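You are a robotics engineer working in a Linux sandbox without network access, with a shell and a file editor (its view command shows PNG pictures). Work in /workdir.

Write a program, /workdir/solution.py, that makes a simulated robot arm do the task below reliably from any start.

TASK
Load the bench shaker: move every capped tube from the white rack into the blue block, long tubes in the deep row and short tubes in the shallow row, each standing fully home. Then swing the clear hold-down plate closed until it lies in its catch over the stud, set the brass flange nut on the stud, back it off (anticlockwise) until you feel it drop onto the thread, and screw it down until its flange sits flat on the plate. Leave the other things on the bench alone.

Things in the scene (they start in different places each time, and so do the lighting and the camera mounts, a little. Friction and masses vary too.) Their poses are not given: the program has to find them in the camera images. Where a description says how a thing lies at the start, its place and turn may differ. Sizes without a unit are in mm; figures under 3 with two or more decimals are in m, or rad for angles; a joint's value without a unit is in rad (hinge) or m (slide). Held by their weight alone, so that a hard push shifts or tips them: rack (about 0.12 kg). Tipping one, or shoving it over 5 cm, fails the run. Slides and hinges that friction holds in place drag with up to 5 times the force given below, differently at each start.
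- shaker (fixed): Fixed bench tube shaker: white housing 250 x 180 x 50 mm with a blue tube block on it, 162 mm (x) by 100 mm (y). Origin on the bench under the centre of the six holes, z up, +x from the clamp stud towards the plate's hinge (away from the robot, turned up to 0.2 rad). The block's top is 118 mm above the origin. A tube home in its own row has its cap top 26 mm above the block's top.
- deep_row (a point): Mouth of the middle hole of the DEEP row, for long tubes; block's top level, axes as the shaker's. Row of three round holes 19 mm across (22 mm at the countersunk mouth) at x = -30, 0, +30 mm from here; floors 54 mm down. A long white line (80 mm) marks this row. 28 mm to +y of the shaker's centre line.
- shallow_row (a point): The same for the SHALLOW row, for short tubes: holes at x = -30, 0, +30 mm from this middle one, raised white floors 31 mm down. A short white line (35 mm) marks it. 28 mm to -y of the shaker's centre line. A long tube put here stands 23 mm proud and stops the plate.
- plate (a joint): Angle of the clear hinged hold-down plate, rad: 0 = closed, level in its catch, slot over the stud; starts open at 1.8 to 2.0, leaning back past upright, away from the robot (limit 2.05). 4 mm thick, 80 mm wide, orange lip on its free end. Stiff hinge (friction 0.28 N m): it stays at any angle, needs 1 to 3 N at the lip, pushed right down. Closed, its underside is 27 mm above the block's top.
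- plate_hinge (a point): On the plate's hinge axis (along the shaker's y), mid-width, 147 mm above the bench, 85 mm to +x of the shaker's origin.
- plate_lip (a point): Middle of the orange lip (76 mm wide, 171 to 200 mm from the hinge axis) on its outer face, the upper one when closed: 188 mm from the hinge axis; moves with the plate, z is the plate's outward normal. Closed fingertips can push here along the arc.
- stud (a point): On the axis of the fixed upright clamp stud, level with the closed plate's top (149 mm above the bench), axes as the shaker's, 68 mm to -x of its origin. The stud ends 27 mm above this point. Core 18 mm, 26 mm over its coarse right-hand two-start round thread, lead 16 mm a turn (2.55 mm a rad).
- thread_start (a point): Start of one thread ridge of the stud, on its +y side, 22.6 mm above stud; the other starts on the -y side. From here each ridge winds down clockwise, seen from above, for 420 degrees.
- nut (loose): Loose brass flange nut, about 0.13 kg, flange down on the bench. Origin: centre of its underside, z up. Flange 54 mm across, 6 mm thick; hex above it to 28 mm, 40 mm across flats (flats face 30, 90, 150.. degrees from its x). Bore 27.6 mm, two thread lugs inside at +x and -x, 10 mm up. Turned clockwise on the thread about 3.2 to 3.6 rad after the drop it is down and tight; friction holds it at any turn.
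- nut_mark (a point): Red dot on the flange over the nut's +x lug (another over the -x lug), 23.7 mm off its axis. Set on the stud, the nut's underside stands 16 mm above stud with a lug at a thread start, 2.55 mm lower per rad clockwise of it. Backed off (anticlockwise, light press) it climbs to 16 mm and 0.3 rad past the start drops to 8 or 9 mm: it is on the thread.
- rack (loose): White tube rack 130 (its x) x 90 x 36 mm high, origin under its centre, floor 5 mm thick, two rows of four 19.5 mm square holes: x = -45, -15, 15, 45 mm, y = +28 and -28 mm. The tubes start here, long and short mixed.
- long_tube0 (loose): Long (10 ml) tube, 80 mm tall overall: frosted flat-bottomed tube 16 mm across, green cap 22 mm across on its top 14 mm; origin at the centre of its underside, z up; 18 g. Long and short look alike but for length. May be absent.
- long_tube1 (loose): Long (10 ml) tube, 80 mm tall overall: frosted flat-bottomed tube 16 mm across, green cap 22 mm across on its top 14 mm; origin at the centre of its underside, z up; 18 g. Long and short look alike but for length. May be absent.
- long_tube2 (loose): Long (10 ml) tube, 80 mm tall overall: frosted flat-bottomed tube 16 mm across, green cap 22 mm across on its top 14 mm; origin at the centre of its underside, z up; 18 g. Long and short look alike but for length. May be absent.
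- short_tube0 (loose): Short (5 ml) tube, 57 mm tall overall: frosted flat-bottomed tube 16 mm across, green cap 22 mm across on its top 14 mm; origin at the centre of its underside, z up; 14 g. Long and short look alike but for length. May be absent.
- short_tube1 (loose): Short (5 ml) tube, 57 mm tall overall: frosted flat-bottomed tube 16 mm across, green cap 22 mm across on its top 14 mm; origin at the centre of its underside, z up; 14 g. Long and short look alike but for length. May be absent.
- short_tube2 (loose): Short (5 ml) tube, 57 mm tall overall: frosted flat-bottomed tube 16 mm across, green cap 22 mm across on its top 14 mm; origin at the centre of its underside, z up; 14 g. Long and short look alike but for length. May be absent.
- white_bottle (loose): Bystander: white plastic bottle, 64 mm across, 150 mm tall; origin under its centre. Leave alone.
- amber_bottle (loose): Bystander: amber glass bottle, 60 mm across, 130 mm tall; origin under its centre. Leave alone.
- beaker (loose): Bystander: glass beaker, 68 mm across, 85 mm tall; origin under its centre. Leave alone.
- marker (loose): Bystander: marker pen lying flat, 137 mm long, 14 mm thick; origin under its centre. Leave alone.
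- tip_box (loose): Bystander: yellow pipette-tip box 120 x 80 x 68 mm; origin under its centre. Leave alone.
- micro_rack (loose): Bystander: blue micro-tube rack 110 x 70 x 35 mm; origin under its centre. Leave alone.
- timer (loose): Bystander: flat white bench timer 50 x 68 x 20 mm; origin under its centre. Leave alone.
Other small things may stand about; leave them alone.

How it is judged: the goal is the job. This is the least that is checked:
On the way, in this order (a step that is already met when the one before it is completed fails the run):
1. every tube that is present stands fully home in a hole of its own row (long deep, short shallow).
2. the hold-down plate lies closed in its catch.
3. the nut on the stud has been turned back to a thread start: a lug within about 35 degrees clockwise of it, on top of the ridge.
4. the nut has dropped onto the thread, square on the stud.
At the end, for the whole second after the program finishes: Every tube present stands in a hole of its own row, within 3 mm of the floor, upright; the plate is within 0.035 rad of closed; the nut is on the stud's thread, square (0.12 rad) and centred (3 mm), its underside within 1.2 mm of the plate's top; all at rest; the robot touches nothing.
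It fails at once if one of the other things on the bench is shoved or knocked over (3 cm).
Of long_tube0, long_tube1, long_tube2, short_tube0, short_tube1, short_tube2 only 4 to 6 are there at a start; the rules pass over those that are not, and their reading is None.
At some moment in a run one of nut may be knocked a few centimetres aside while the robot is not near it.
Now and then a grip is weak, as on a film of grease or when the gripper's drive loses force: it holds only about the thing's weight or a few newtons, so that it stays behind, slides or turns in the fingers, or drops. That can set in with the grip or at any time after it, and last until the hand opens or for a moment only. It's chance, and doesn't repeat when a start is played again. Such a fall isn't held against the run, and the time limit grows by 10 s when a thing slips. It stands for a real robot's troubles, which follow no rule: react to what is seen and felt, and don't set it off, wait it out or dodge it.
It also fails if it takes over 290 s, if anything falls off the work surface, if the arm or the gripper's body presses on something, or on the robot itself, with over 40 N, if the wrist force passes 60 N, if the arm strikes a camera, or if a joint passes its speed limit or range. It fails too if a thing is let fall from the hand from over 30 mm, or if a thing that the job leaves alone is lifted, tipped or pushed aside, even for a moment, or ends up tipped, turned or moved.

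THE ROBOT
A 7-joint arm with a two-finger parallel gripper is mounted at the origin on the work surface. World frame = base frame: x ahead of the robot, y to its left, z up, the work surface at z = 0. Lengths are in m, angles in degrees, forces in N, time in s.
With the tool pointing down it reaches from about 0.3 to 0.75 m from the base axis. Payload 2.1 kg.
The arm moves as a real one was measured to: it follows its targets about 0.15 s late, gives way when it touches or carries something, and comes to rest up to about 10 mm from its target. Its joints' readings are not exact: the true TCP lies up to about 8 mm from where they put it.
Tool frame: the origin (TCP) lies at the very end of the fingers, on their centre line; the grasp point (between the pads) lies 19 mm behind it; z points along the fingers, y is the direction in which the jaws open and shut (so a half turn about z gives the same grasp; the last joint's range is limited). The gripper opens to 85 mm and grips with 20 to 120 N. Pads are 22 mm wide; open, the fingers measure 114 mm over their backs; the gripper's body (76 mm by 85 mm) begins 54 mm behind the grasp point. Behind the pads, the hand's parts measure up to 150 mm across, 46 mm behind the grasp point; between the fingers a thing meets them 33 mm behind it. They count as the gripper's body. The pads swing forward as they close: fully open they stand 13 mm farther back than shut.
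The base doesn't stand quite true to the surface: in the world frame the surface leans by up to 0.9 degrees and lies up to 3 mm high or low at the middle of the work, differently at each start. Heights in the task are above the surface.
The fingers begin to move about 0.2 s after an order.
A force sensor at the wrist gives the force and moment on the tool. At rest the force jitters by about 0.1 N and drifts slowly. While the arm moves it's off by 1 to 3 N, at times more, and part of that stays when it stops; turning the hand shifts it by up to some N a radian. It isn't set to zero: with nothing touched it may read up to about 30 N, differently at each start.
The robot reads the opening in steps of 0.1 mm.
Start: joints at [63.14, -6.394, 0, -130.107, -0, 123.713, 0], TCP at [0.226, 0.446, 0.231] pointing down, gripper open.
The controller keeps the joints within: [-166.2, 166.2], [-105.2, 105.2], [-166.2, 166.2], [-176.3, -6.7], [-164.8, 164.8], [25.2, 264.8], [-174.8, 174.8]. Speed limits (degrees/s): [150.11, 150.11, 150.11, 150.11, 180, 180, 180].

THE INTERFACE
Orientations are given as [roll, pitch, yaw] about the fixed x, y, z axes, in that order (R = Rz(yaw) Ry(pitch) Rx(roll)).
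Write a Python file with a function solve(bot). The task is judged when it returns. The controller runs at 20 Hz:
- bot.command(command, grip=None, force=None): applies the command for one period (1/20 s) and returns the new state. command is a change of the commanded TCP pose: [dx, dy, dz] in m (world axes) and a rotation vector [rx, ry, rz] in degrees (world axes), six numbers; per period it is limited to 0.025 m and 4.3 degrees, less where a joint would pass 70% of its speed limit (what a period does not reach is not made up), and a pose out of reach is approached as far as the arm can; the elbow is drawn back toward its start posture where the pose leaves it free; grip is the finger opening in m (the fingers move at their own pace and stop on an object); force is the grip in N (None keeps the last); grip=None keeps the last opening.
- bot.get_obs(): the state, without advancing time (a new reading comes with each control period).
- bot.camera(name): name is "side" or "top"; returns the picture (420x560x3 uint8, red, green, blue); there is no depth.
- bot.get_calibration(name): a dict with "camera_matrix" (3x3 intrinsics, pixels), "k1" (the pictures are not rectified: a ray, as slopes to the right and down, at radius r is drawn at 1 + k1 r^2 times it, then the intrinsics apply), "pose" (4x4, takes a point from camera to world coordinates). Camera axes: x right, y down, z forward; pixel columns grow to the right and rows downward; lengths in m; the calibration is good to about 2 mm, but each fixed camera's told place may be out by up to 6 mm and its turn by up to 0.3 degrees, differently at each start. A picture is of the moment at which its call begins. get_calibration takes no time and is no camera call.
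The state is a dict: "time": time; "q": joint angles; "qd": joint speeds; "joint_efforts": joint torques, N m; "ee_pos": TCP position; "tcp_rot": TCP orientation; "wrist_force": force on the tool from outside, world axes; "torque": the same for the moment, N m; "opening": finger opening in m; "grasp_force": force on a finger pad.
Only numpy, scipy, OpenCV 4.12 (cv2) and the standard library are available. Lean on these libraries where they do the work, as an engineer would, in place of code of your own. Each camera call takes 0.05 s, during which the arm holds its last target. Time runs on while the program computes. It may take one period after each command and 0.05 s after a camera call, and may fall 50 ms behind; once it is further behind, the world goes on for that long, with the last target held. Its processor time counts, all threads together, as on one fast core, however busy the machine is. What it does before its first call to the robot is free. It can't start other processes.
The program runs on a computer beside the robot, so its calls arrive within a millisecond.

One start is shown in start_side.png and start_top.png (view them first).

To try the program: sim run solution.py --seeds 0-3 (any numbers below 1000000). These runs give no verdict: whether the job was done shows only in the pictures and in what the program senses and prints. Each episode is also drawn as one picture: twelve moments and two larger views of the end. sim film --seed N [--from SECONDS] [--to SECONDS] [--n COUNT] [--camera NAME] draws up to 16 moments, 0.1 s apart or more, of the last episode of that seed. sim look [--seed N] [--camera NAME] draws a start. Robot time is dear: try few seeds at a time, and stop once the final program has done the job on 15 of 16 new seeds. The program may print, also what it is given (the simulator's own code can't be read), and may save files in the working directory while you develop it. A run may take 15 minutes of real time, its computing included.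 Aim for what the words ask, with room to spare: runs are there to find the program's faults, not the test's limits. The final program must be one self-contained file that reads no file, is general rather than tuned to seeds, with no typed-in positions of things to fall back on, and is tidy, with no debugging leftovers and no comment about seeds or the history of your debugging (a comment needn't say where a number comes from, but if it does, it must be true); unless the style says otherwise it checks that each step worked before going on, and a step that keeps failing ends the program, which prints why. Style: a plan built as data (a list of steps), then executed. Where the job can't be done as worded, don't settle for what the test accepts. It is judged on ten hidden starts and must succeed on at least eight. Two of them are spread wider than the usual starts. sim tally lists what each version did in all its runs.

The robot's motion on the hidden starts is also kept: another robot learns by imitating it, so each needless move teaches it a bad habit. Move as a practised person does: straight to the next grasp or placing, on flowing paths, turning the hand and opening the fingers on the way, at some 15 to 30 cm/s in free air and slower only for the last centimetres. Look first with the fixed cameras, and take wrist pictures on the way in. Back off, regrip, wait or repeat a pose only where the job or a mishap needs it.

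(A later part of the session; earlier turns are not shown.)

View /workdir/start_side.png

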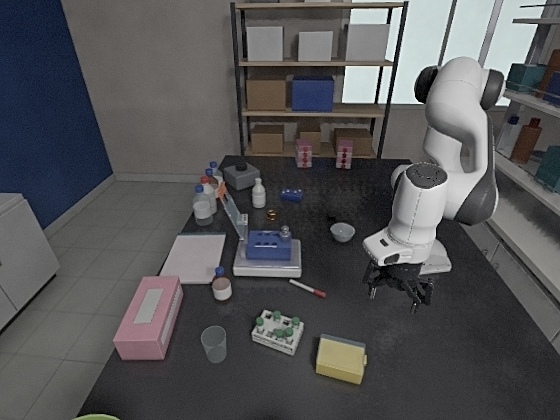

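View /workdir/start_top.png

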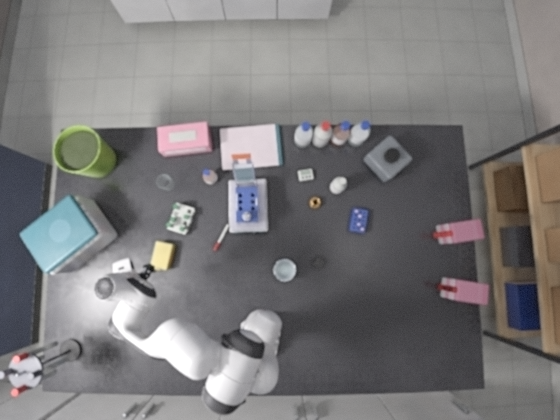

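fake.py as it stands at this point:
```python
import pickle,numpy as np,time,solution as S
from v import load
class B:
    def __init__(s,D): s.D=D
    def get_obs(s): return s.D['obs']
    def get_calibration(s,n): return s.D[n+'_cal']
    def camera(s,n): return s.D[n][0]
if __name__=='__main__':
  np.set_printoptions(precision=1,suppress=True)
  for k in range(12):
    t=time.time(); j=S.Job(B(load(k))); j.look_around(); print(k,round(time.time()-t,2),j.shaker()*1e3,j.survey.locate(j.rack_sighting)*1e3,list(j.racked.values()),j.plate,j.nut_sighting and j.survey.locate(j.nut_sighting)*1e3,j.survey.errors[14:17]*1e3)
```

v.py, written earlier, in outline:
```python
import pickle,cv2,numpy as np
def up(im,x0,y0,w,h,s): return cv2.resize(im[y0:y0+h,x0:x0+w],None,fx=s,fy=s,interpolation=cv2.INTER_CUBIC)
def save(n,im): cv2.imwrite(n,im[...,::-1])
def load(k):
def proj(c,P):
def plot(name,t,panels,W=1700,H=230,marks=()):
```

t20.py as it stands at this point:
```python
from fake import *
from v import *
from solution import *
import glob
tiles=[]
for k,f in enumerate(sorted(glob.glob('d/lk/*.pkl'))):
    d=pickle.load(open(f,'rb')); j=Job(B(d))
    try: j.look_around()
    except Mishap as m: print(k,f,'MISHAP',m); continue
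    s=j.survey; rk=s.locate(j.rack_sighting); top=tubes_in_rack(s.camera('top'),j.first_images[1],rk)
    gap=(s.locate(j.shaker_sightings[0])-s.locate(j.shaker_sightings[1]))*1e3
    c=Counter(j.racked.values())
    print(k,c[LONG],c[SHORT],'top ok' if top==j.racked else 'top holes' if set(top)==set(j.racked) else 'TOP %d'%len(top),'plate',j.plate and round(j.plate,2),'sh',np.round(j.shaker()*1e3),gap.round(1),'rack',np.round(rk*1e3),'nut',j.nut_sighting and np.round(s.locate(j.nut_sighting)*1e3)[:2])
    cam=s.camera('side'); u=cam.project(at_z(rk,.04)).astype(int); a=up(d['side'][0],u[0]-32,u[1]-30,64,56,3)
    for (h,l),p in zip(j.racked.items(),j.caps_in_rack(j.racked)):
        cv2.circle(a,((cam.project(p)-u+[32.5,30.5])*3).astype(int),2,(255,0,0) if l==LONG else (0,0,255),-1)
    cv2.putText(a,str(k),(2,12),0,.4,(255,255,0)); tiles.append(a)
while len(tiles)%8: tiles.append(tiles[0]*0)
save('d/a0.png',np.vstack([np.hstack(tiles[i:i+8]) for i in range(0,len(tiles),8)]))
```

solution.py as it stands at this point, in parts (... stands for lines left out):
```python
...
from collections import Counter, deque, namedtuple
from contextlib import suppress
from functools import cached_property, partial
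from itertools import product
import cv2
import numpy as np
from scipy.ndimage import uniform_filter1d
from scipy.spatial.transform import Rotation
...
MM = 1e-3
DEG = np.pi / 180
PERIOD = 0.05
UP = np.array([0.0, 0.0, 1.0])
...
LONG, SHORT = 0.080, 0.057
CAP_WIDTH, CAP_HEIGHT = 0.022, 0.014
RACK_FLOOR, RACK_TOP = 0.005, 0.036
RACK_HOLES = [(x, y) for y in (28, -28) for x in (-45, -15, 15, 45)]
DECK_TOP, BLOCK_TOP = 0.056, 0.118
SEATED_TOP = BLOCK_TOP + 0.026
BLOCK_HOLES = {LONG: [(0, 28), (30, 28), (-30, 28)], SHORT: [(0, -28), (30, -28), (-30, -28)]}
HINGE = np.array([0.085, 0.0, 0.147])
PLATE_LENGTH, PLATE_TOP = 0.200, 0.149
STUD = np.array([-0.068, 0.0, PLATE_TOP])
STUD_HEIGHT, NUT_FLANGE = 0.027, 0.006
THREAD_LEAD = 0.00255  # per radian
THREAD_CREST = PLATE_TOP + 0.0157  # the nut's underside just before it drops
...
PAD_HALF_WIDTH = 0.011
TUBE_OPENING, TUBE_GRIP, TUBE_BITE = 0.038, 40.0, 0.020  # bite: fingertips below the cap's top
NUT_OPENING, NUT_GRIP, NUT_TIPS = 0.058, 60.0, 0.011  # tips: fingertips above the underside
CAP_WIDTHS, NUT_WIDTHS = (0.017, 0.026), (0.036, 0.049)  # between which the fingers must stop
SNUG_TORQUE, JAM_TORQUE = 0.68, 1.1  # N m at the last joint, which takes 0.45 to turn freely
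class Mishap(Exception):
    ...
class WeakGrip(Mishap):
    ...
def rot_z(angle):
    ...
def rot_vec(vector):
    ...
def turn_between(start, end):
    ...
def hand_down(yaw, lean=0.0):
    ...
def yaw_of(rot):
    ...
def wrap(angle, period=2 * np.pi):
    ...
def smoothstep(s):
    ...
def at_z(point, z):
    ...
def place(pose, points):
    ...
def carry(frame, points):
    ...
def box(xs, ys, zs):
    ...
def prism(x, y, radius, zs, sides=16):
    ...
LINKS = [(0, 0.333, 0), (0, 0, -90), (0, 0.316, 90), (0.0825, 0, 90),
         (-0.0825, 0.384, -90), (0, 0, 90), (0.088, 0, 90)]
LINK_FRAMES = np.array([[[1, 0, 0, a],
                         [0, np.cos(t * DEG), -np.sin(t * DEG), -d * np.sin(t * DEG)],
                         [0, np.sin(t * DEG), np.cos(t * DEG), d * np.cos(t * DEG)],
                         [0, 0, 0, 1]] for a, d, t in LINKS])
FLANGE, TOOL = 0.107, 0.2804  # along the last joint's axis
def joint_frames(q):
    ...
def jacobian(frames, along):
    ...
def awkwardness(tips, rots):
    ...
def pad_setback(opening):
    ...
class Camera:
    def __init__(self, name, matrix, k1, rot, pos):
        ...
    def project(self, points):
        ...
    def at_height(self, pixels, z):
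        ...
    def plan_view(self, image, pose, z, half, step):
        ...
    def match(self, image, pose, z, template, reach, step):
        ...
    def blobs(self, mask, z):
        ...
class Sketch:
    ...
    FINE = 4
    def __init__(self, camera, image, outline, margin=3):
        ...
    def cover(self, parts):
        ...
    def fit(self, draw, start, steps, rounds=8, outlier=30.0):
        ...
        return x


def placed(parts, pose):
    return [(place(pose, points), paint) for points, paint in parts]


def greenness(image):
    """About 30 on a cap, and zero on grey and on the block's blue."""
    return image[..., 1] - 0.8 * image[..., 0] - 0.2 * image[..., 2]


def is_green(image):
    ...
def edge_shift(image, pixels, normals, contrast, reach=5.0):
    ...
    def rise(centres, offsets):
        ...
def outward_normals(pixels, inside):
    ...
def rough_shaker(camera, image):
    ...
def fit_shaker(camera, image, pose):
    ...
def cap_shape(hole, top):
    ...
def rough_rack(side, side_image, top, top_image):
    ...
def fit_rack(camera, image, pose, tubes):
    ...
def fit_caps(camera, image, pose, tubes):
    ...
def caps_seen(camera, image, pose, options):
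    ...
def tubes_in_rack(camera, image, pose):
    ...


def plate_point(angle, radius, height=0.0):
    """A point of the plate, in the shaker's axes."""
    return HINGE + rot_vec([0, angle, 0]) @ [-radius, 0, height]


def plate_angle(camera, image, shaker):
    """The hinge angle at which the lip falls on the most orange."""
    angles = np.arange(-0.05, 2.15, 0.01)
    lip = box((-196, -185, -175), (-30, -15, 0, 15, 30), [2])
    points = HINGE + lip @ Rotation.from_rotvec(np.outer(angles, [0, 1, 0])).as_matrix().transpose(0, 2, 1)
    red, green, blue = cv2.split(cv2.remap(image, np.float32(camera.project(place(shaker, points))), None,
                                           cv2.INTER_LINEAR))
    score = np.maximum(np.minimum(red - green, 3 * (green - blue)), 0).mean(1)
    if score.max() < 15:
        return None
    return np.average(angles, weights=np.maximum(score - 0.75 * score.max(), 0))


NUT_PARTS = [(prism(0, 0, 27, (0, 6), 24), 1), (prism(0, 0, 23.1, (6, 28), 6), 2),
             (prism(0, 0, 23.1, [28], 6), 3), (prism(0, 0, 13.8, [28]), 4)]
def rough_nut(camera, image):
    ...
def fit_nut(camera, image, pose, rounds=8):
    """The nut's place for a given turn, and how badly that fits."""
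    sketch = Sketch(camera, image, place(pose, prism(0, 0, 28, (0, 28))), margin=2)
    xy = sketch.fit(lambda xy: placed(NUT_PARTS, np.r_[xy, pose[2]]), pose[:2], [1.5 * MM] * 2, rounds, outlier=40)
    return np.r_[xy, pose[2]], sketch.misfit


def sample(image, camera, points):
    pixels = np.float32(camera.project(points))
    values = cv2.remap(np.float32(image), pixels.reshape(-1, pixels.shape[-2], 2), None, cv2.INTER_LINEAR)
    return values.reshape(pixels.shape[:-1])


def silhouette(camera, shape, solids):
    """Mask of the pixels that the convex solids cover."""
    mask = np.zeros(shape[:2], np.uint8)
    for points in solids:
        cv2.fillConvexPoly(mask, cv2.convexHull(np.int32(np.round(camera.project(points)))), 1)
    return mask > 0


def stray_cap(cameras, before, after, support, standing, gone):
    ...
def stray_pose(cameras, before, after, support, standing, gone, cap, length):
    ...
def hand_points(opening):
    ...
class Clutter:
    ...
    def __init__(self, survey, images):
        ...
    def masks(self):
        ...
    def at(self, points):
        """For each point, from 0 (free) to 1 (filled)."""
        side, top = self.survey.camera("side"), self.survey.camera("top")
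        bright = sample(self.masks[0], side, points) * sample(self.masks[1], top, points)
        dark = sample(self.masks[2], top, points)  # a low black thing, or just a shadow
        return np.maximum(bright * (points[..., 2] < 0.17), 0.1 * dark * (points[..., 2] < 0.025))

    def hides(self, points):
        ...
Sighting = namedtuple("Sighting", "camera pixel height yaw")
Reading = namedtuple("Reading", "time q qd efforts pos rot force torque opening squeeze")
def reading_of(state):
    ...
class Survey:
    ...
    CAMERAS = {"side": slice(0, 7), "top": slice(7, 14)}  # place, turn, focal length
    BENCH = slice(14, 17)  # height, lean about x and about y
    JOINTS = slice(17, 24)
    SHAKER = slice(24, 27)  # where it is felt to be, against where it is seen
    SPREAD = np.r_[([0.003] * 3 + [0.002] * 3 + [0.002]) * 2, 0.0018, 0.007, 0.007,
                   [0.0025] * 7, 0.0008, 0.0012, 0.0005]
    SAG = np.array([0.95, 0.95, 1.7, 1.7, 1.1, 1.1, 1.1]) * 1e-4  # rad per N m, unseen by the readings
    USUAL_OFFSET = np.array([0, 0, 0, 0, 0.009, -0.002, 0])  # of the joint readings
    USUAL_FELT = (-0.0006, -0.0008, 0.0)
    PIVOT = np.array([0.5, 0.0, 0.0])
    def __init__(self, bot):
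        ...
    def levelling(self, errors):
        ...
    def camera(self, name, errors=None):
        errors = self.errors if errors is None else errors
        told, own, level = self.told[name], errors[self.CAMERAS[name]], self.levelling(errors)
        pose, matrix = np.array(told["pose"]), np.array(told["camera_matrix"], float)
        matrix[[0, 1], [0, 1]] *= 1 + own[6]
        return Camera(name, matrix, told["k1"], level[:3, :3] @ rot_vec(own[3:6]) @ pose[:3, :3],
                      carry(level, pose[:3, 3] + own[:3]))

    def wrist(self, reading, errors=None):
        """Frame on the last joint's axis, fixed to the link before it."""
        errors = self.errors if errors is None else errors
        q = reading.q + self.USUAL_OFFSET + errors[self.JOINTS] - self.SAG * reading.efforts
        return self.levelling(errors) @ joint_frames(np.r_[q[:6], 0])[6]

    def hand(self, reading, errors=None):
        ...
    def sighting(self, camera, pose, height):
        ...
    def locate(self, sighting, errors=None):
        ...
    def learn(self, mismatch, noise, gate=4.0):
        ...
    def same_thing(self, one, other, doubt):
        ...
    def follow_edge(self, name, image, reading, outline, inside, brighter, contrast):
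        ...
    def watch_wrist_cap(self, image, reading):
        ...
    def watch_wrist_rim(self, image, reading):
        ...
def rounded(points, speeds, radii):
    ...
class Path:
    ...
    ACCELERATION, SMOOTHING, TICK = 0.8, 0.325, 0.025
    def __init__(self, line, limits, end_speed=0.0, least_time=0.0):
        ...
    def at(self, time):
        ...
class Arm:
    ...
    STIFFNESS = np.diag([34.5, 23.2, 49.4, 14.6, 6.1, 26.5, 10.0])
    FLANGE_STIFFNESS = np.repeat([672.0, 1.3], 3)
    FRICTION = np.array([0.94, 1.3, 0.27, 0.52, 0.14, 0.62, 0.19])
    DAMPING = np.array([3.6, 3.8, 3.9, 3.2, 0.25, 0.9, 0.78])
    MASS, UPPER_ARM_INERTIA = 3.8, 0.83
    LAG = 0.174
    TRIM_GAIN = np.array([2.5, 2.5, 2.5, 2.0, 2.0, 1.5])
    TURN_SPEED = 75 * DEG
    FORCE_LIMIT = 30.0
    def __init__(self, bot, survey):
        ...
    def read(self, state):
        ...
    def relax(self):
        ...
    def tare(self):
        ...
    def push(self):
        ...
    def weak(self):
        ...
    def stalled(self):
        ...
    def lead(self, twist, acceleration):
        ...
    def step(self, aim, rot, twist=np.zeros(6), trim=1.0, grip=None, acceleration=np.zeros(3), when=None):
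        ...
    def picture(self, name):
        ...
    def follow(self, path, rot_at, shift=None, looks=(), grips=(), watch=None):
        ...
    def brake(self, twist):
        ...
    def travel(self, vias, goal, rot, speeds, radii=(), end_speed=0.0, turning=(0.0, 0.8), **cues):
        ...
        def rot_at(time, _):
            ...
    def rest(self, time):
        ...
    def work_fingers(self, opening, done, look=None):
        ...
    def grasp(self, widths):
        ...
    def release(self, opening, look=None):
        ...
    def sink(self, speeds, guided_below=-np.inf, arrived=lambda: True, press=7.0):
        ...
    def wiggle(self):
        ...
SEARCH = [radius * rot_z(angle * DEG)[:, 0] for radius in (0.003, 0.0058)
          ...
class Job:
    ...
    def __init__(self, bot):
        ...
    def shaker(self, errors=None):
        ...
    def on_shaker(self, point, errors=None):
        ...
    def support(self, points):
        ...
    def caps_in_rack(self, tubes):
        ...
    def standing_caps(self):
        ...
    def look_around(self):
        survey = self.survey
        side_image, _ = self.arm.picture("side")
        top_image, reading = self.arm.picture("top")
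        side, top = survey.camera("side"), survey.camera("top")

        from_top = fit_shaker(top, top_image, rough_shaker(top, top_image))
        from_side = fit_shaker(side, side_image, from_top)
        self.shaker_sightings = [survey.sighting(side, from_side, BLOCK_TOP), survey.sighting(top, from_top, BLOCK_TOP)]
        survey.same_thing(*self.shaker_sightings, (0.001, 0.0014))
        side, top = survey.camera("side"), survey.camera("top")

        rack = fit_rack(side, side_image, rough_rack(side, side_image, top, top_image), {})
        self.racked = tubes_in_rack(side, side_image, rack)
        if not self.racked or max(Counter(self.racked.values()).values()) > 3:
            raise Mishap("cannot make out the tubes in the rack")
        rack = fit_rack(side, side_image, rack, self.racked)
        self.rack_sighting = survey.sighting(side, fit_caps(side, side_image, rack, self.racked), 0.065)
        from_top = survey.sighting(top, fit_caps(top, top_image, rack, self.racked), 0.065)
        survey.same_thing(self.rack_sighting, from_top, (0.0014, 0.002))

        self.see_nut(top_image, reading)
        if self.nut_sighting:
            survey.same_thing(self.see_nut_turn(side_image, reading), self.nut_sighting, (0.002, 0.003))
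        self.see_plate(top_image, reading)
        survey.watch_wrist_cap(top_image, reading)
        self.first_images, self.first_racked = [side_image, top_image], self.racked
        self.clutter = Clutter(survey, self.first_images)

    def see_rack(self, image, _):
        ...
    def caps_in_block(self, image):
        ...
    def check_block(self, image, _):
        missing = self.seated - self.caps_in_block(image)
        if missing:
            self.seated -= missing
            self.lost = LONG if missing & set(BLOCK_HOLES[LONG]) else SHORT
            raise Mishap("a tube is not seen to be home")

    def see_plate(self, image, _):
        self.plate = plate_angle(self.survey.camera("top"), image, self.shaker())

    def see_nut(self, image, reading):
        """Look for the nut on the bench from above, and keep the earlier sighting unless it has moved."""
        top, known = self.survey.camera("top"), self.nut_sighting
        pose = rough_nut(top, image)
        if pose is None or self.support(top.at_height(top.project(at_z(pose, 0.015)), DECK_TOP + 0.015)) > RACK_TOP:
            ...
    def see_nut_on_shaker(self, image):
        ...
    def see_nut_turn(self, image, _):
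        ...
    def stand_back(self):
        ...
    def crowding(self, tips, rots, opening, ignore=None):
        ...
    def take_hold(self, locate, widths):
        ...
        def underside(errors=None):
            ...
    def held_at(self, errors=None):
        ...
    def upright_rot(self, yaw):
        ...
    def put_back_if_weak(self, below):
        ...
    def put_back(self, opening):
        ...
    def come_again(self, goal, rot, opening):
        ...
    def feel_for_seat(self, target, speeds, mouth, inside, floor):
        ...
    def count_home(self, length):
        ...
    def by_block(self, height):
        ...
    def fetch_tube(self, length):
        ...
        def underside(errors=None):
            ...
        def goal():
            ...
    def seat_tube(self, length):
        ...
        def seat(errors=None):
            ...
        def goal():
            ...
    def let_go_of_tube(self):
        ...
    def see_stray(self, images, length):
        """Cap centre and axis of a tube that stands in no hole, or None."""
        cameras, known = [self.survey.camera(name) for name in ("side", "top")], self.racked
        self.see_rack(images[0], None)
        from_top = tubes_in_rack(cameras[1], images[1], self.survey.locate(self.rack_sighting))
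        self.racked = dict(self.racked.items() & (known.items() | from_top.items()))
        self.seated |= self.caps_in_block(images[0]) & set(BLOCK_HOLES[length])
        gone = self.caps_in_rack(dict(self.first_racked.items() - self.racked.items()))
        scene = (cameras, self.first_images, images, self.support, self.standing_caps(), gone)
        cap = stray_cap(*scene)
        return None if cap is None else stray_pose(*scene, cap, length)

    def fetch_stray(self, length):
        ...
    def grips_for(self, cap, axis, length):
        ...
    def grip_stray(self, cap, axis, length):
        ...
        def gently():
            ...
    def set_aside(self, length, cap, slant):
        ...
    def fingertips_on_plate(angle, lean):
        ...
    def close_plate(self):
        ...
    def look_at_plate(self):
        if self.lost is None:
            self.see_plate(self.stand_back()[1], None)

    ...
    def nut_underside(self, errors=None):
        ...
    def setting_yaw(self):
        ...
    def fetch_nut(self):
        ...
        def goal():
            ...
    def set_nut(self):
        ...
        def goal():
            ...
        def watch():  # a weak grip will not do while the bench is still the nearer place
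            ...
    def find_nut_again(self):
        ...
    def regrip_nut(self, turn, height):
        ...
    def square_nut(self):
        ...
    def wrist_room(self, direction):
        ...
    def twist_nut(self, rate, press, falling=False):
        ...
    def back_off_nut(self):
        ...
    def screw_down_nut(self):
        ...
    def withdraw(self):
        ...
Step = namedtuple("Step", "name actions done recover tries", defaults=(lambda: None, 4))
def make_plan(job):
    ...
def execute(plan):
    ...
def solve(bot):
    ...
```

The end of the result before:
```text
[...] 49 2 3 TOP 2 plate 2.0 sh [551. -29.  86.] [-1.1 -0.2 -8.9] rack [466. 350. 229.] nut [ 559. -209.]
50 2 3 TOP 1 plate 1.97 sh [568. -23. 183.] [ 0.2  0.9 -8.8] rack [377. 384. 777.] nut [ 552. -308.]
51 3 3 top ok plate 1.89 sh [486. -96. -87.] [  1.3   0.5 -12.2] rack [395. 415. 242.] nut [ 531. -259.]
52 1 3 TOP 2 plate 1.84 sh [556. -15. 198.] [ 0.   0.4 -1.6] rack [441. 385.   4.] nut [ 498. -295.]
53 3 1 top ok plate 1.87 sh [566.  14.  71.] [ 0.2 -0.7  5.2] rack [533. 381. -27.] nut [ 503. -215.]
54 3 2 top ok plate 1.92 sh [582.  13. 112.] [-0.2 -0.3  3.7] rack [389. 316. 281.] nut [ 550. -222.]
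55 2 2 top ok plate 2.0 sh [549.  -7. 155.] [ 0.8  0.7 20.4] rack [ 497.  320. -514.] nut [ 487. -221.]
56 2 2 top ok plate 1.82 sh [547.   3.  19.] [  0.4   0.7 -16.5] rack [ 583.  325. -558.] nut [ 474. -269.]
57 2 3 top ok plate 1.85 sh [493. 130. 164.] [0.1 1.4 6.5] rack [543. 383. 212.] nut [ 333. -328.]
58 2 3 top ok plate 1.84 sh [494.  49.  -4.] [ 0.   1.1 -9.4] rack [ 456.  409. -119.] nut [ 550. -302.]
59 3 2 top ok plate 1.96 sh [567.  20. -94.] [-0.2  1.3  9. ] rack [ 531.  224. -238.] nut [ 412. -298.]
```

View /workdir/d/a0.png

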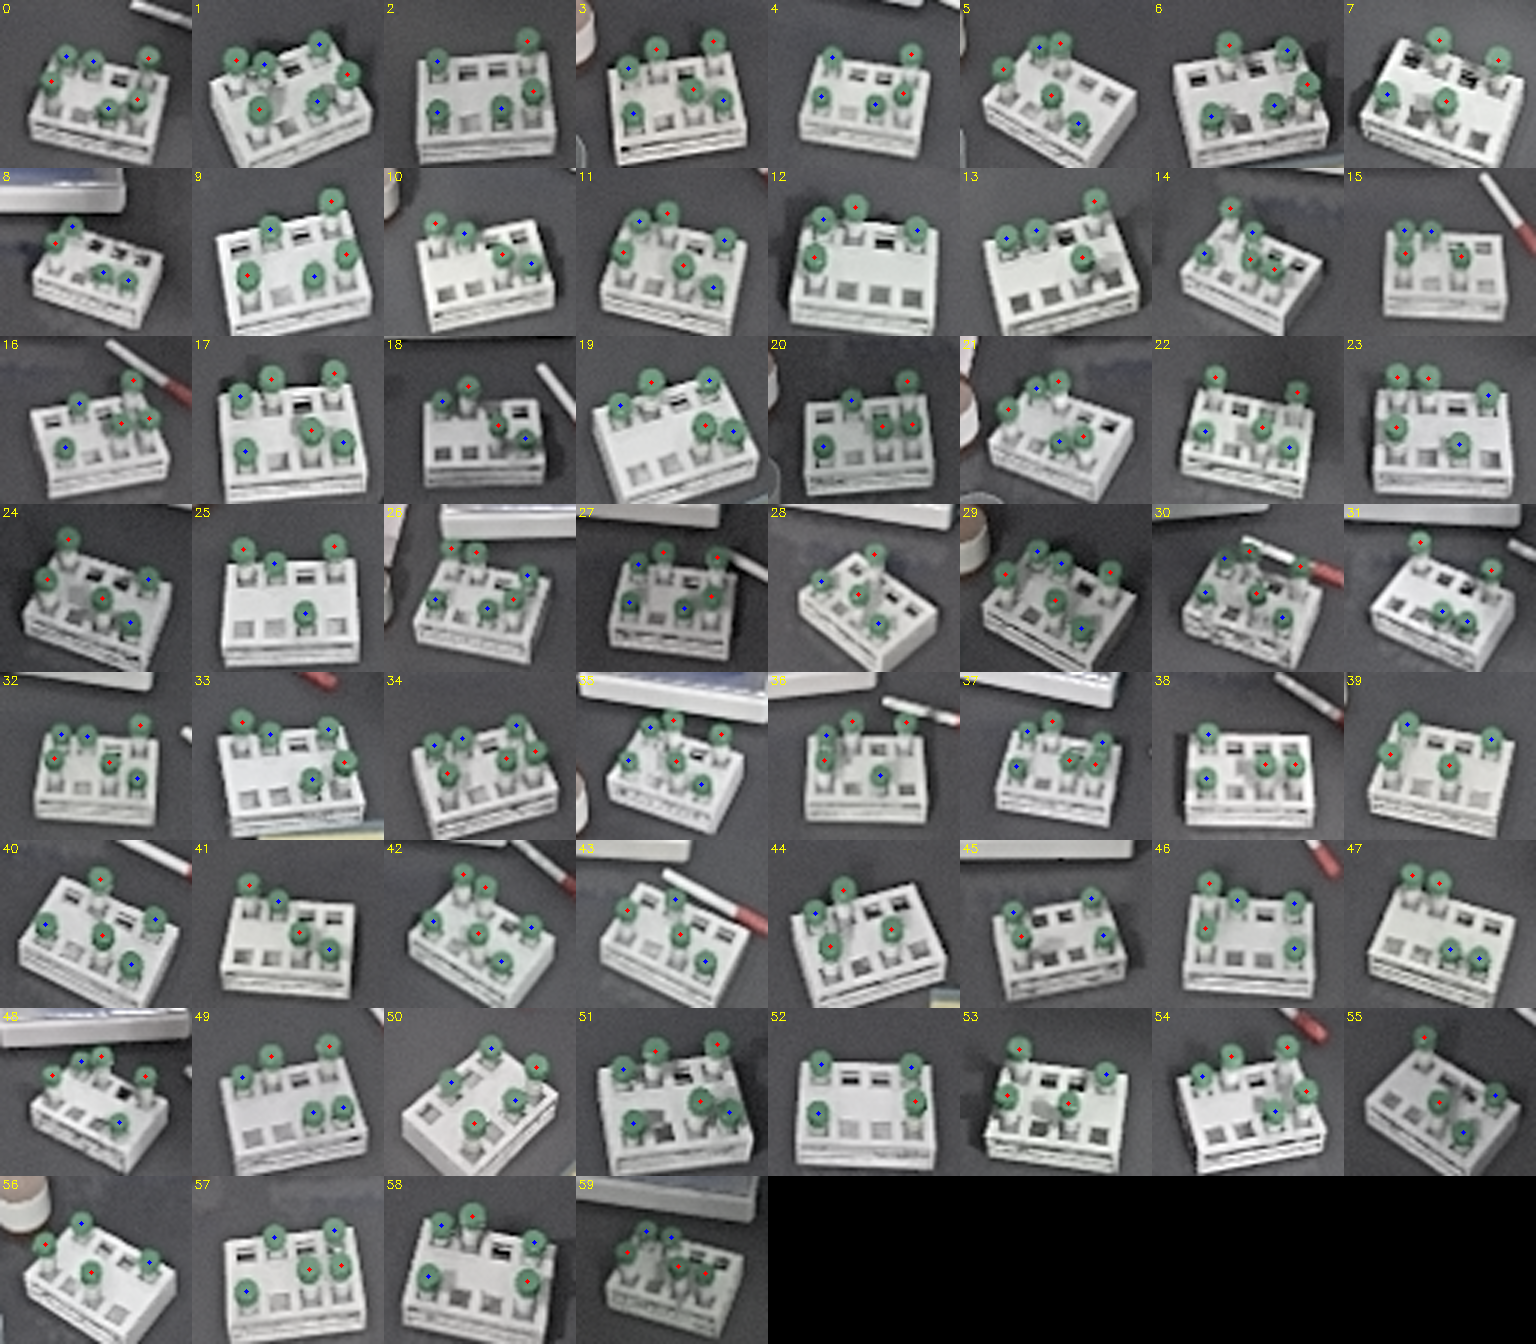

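```bash
cd /workdir && cat > t21.py <<'E'
from fake import *
from v import *
from solution import *
import glob
tiles=[]; sc=[]
for k,f in enumerate(sorted(glob.glob('d/lk/*.pkl'))):
    d=pickle.load(open(f,'rb')); j=Job(B(d)); j.look_around(); s=j.survey; rk=s.locate(j.rack_sighting)
    cam=s.camera('top'); image=j.first_images[1]
    angles = np.arange(-0.05, 2.15, 0.01)
    lip = box((-196, -185, -175), (-30, -15, 0, 15, 30), [2])
    points = HINGE + lip @ Rotation.from_rotvec(np.outer(angles, [0, 1, 0])).as_matrix().transpose(0, 2, 1)
    r,g,b = cv2.split(cv2.remap(image, np.float32(cam.project(place(j.shaker(), points))), None, cv2.INTER_LINEAR))
    score = np.maximum(np.minimum(r - g, 3 * (g - b)), 0).mean(1); sc.append(round(float(score.max())))
    ps=plate_angle(s.camera('side'),j.first_images[0],j.shaker())
    worst=0
    for c in j.caps_in_rack(j.racked):
        pts=c-.013*UP+hand_points(TUBE_OPENING)@hand_down(rk[2]).T
        out=(j.support(pts)==0)&(np.linalg.norm((pts-at_z(rk,0))[:,:2],axis=1)>.085)
        worst=max(worst,(j.clutter.at(pts)*out).sum())
    g0=j.nut_underside()+NUT_TIPS*UP; yaws=wrap(j.nut_sighting.yaw,np.pi/3)+np.arange(-2,2)*np.pi/3
    cost=sum(j.crowding([g0]*4,[hand_down(y) for y in yaws],o,g0) for o in (NUT_OPENING,.075))
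    if worst>.3 or cost.min()>.5 or score.max()<22 or ps is None or j.plate is None or abs(ps-j.plate)>.03: print(k,'lip',sc[-1],j.plate and round(j.plate,2),ps and round(ps,2),'rack crowd %.1f'%worst,'nut',cost.round(1))
    if k==36 or worst>.8 or cost.min()>1.5:
        a=up(d['top'][0],180,110,200,150,2); cv2.putText(a,str(k),(2,12),0,.5,(255,255,0)); tiles.append(a)
print(sorted(sc))
while len(tiles)%4: tiles.append(tiles[0]*0)
save('d/a0.png',np.vstack([np.hstack(tiles[i:i+4]) for i in range(0,len(tiles),4)]))
E
python3 t21.py
```

View /workdir/d/a0.png

```text
0 lip 49 1.94 1.95 rack crowd 0.3 nut [7.7 1.  3.3 7.7]
1 lip 20 1.85 1.85 rack crowd 8.2 nut [22.7 18.5 39.8 22.7]
2 lip 30 1.83 1.82 rack crowd 9.0 nut [0.7 1.9 5.8 0.7]
3 lip 40 1.91 1.91 rack crowd 2.6 nut [2.3 0.9 8.8 2.3]
5 lip 42 1.9 1.9 rack crowd 0.6 nut [2.9 0.  2.2 2.9]
6 lip 42 1.83 1.8 rack crowd 7.8 nut [3.  0.5 5.1 3. ]
7 lip 44 1.82 1.82 rack crowd 0.0 nut [ 5.   7.6 10.4  5. ]
8 lip 29 1.84 1.83 rack crowd 0.0 nut [ 8.1  2.2 12.7  8.1]
9 lip 32 1.88 1.88 rack crowd 13.6 nut [ 3.8  6.6 18.3  3.8]
10 lip 30 1.83 1.82 rack crowd 0.2 nut [2.2 2.  4.3 2.2]
11 lip 41 1.94 1.94 rack crowd 1.0 nut [6.2 0.  2.9 6.2]
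12 lip 56 1.91 1.9 rack crowd 1.9 nut [1.4 0.1 2.6 1.4]
13 lip 36 1.87 1.88 rack crowd 2.7 nut [1.6 0.6 5.7 1.6]
14 lip 36 1.94 1.92 rack crowd 0.1 nut [ 8.3  6.8 25.2  8.3]
15 lip 45 1.97 1.99 rack crowd 0.0 nut [4.8 7.  7.9 4.8]
16 lip 40 1.83 1.83 rack crowd 0.0 nut [22.8 27.  41.6 22.8]
17 lip 47 1.96 1.96 rack crowd 8.0 nut [7.  5.  9.1 7. ]
19 lip 47 1.97 1.96 rack crowd 5.3 nut [15.8  8.5 12.6 15.8]
20 lip 48 1.96 1.97 rack crowd 2.2 nut [0.  2.4 4.9 0. ]
21 lip 34 1.9 1.89 rack crowd 0.5 nut [18.  12.3 15.  18. ]
22 lip 53 1.97 1.97 rack crowd 0.6 nut [3.3 1.7 7.2 3.3]
23 lip 40 1.97 1.97 rack crowd 8.0 nut [0.2 2.  4.  0.2]
24 lip 49 1.96 1.96 rack crowd 0.0 nut [8.5 6.  8.1 8.5]
25 lip 36 1.96 1.96 rack crowd 0.0 nut [9.3 5.1 9.3 9.3]
26 lip 22 2.01 2.0 rack crowd 1.0 nut [7.5 5.6 8.6 7.5]
27 lip 25 1.86 1.86 rack crowd 0.5 nut [3.4 8.2 3.8 3.4]
29 lip 37 1.88 1.89 rack crowd 10.9 nut [0.4 0.1 5.1 0.4]
30 lip 49 1.92 1.92 rack crowd 0.0 nut [1.9 1.5 7.2 1.9]
31 lip 40 1.99 2.0 rack crowd 0.8 nut [13.8 15.8 20.5 13.8]
32 lip 25 1.81 1.81 rack crowd 0.0 nut [28.4 27.1 30.9 28.4]
33 lip 48 1.98 1.98 rack crowd 8.2 nut [0.  2.2 3.8 0. ]
34 lip 27 1.99 1.98 rack crowd 1.9 nut [5.5 4.5 8.8 5.5]
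35 lip 38 1.9 1.9 rack crowd 3.5 nut [7.1 0.3 6.8 7.1]
36 lip 15 None 1.8 rack crowd 0.0 nut [1.7 3.2 6.9 1.7]
37 lip 30 1.87 1.86 rack crowd 0.0 nut [ 6.5  7.8 10.7  6.5]
38 lip 50 1.97 1.98 rack crowd 0.0 nut [ 9.8  7.  10.8  9.8]
39 lip 45 1.95 1.95 rack crowd 1.2 nut [1.5 1.1 4.8 1.5]
40 lip 45 1.94 1.93 rack crowd 3.0 nut [2.1 0.  3.8 2.1]
41 lip 49 1.97 1.97 rack crowd 5.6 nut [0.6 2.  4.6 0.6]
42 lip 43 1.92 1.92 rack crowd 0.0 nut [1.  4.  4.4 1. ]
43 lip 46 1.93 1.94 rack crowd 0.0 nut [7.9 6.  7.8 7.9]
44 lip 29 1.85 1.85 rack crowd 1.3 nut [0.8 1.3 5.9 0.8]
45 lip 33 1.95 1.94 rack crowd 0.0 nut [19.1 17.9 22.2 19.1]
46 lip 28 1.82 1.8 rack crowd 0.4 nut [0.  2.4 4.1 0. ]
47 lip 48 2.0 2.0 rack crowd 0.0 nut [1.1 1.9 7.4 1.1]
49 lip 32 2.0 1.99 rack crowd 0.1 nut [9.3 3.9 6.9 9.3]
50 lip 27 1.97 1.96 rack crowd 13.0 nut [14.   9.6 11.8 14. ]
51 lip 45 1.89 1.87 rack crowd 17.3 nut [12.2  9.8 10.4 12.2]
52 lip 22 1.84 1.82 rack crowd 9.0 nut [ 9.2  9.7 13.   9.2]
54 lip 49 1.92 1.93 rack crowd 0.0 nut [ 5.6  7.6 10.7  5.6]
55 lip 22 2.0 1.99 rack crowd 2.2 nut [2.7 1.  3.1 2.7]
56 lip 37 1.82 1.82 rack crowd 0.0 nut [6.2 4.1 6.8 6.2]
57 lip 31 1.85 1.85 rack crowd 2.6 nut [0.8 1.5 5.6 0.8]
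58 lip 47 1.84 1.83 rack crowd 5.0 nut [26.7 13.5 16.  26.7]
59 lip 46 1.96 1.95 rack crowd 1.0 nut [1.2 0.  3.1 1.2]
[15, 20, 22, 22, 22, 25, 25, 27, 27, 28, 29, 29, 30, 30, 30, 31, 32, 32, 33, 34, 36, 36, 36, 36, 37, 37, 38, 39, 40, 40, 40, 40, 41, 42, 42, 42, 43, 44, 45, 45, 45, 45, 46, 46, 46, 47, 47, 47, 48, 48, 48, 49, 49, 49, 49, 49, 49, 50, 53, 56]
```

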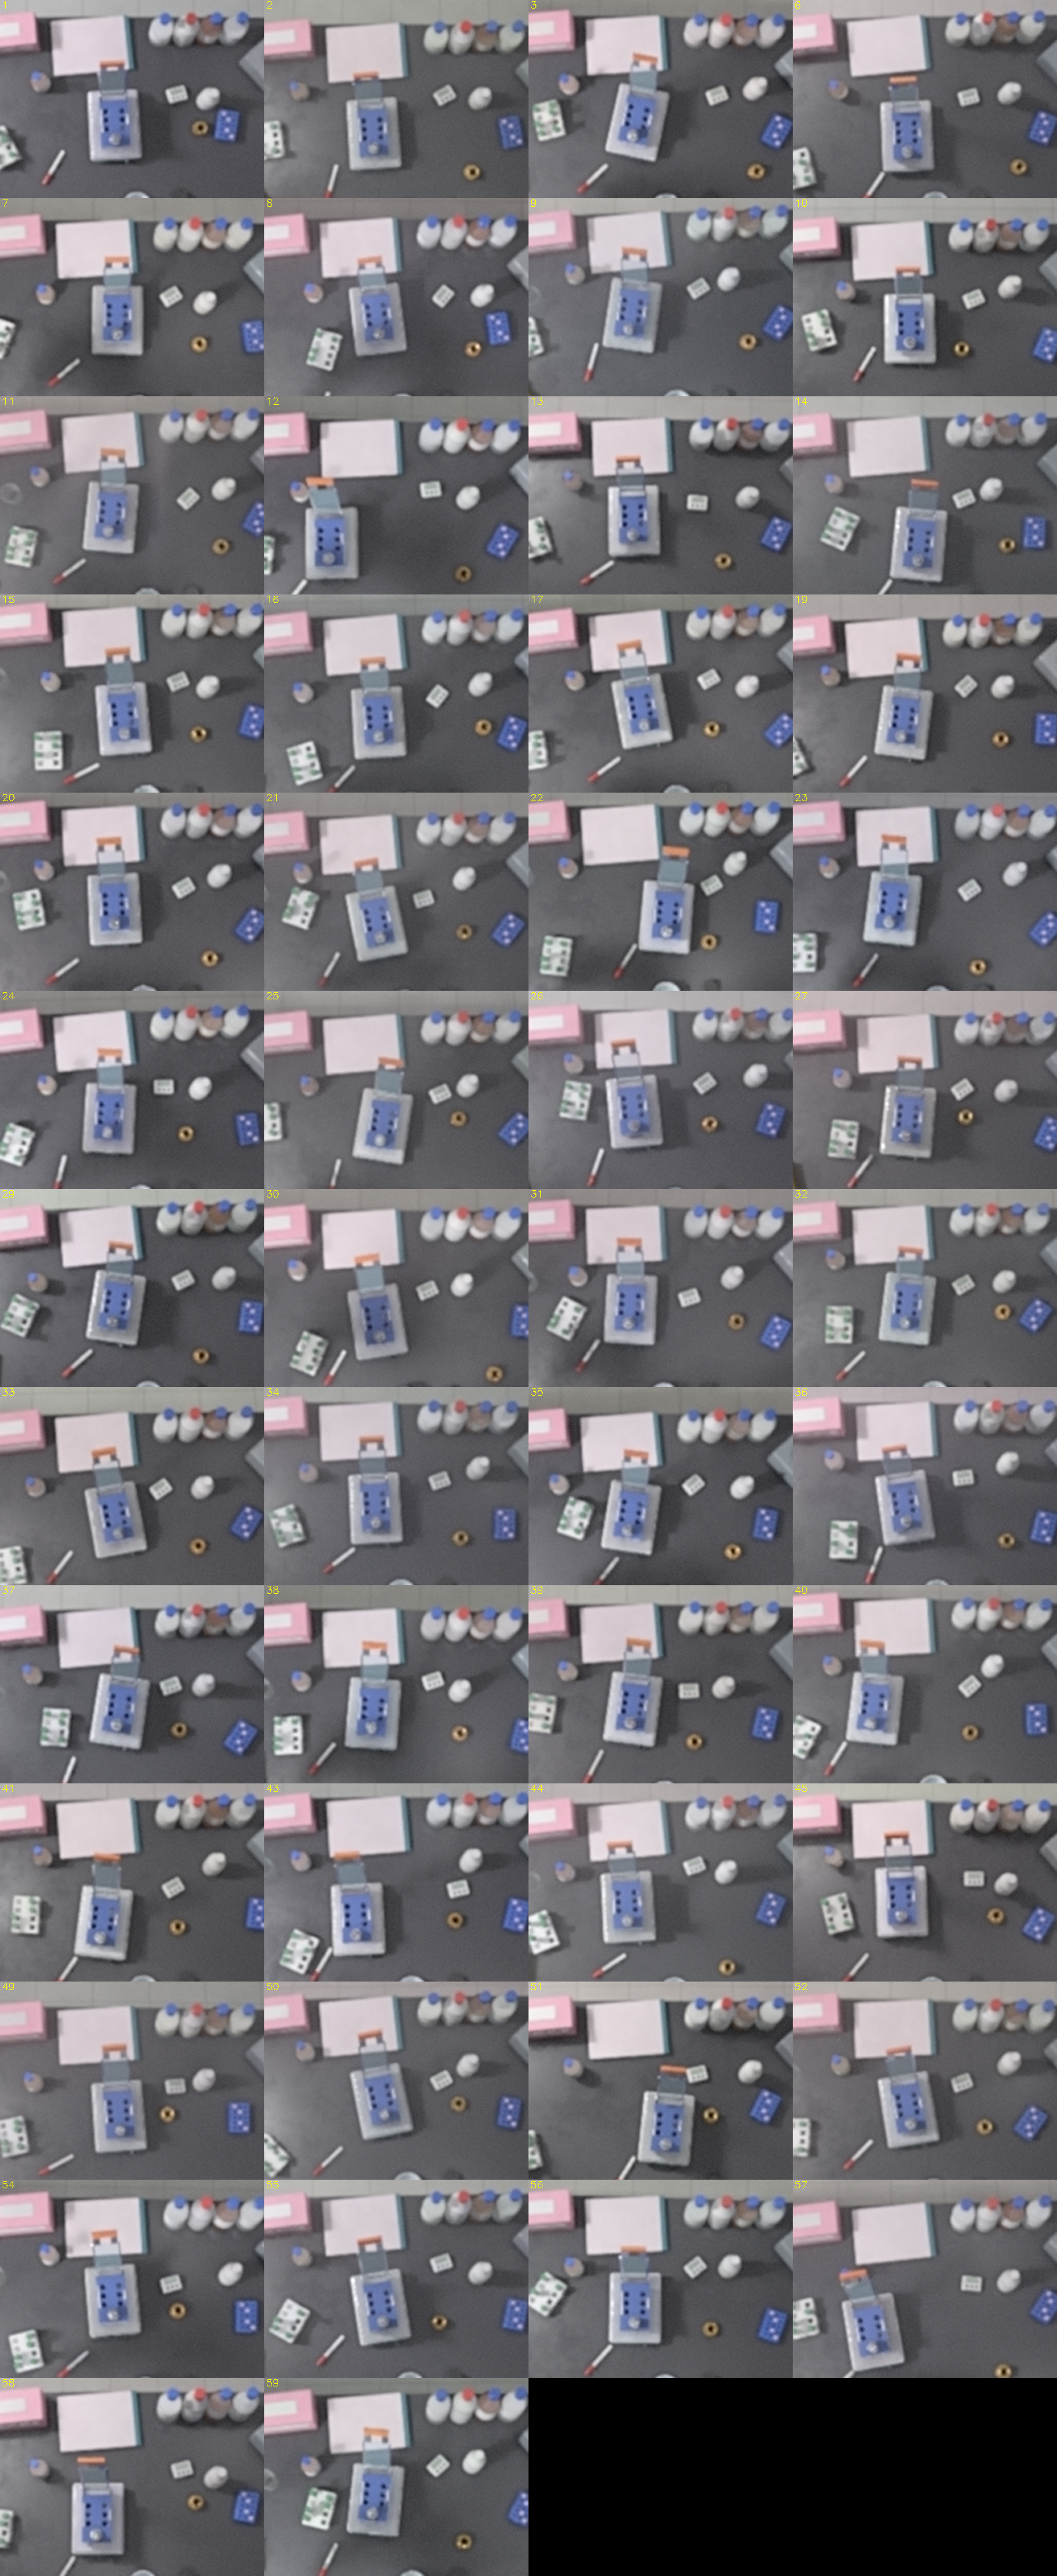

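```bash
cd /workdir && python3 - <<'E'
s=open('solution.py').read()
def rep(a,b,n=1):
    global s
    assert s.count(a)==n,(a,s.count(a)); s=s.replace(a,b)
def between(a,b,new):
    global s
    i=s.index(a); j=s.index(b,i); s=s[:i]+new+s[j:]
rep("def plate_angle(camera, image, shaker):","def plate_angle(cameras, images, shaker):")
between("    red, green, blue = cv2.split(cv2.remap(image, np.float32(camera.project(place(shaker, points)))","    if score.max() < 15:",'''    score = 0
    for camera, image in zip(cameras, images):
        red, green, blue = cv2.split(image)
        orange = np.maximum(np.minimum(red - green, 3 * (green - blue)), 0)
        score = score + sample(orange, camera, place(shaker, points)).mean(1)
''')
rep("""    def see_plate(self, image, _):
        self.plate = plate_angle(self.survey.camera("top"), image, self.shaker())
""","""    def see_plate(self, images):
        self.plate = plate_angle(self.survey.cameras(), images, self.shaker())
""")
rep("self.see_plate(top_image, reading)","self.see_plate([side_image, top_image])")
rep("self.see_plate(self.stand_back()[1], None)","self.see_plate(self.stand_back())")
rep("""    def wrist(self, reading, errors=None):""","""    def cameras(self):
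        return self.camera("side"), self.camera("top")

    def wrist(self, reading, errors=None):""")
rep('side, top = survey.camera("side"), survey.camera("top")','side, top = survey.cameras()',2)
rep('side, top = self.survey.camera("side"), self.survey.camera("top")','side, top = self.survey.cameras()')
rep('[self.survey.camera(name) for name in ("side", "top")]','self.survey.cameras()')
# keep sample() beside the other picture helpers
i=s.index("def sample("); j=s.index("def silhouette("); f=s[i:j]; s=s[:i]+s[j:]
rep("def greenness(",f+"def greenness(")
open('solution.py','w').write(s)
E
cat > t22.py <<'E'
from fake import *
from v import *
from solution import *
import glob
tiles=[];pl=[]
for k,f in enumerate(sorted(glob.glob('d/lk/*.pkl'))):
    d=pickle.load(open(f,'rb')); j=Job(B(d)); j.look_around(); pl.append(round(float(j.plate),2)); j.plate_closed=True
    if k not in (1,16,25,32,45,58,27,50,51,49): continue
    cam=j.survey.camera('top'); g0=j.nut_underside()+NUT_TIPS*UP; u=cam.project(g0).astype(int)
    for dg in ([0,0,0],[.025,-.02,0]):
        g=g0+dg; yaws=wrap(j.nut_sighting.yaw,np.pi/3)+np.arange(-2,2)*np.pi/3; rots=[hand_down(y) for y in yaws]
        cost=sum(j.crowding([g]*4,rots,o,g) for o in (NUT_OPENING,.075)); r=rots[np.argmin(cost+.6*abs(yaws-j.setting_yaw()))]
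        a=up(d['top'][0],u[0]-30,u[1]-36,64,60,5)
        for p in g+hand_points(NUT_OPENING)@r.T:
            if p[2]<.15: cv2.circle(a,((cam.project(p)-u+[30.5,36.5])*5).astype(int),2,(255,0,0) if p[2]>.05 else (0,255,0),-1)
        tiles.append(a)
print(min(pl),max(pl),pl[36])
save('d/a0.png',np.vstack([np.hstack(tiles[i:i+4]) for i in range(0,len(tiles),4)]))
E
python3 -m pyflakes solution.py; python3 t22.py
```

View /workdir/d/a0.png

```text
1.8 2.0 1.8
```

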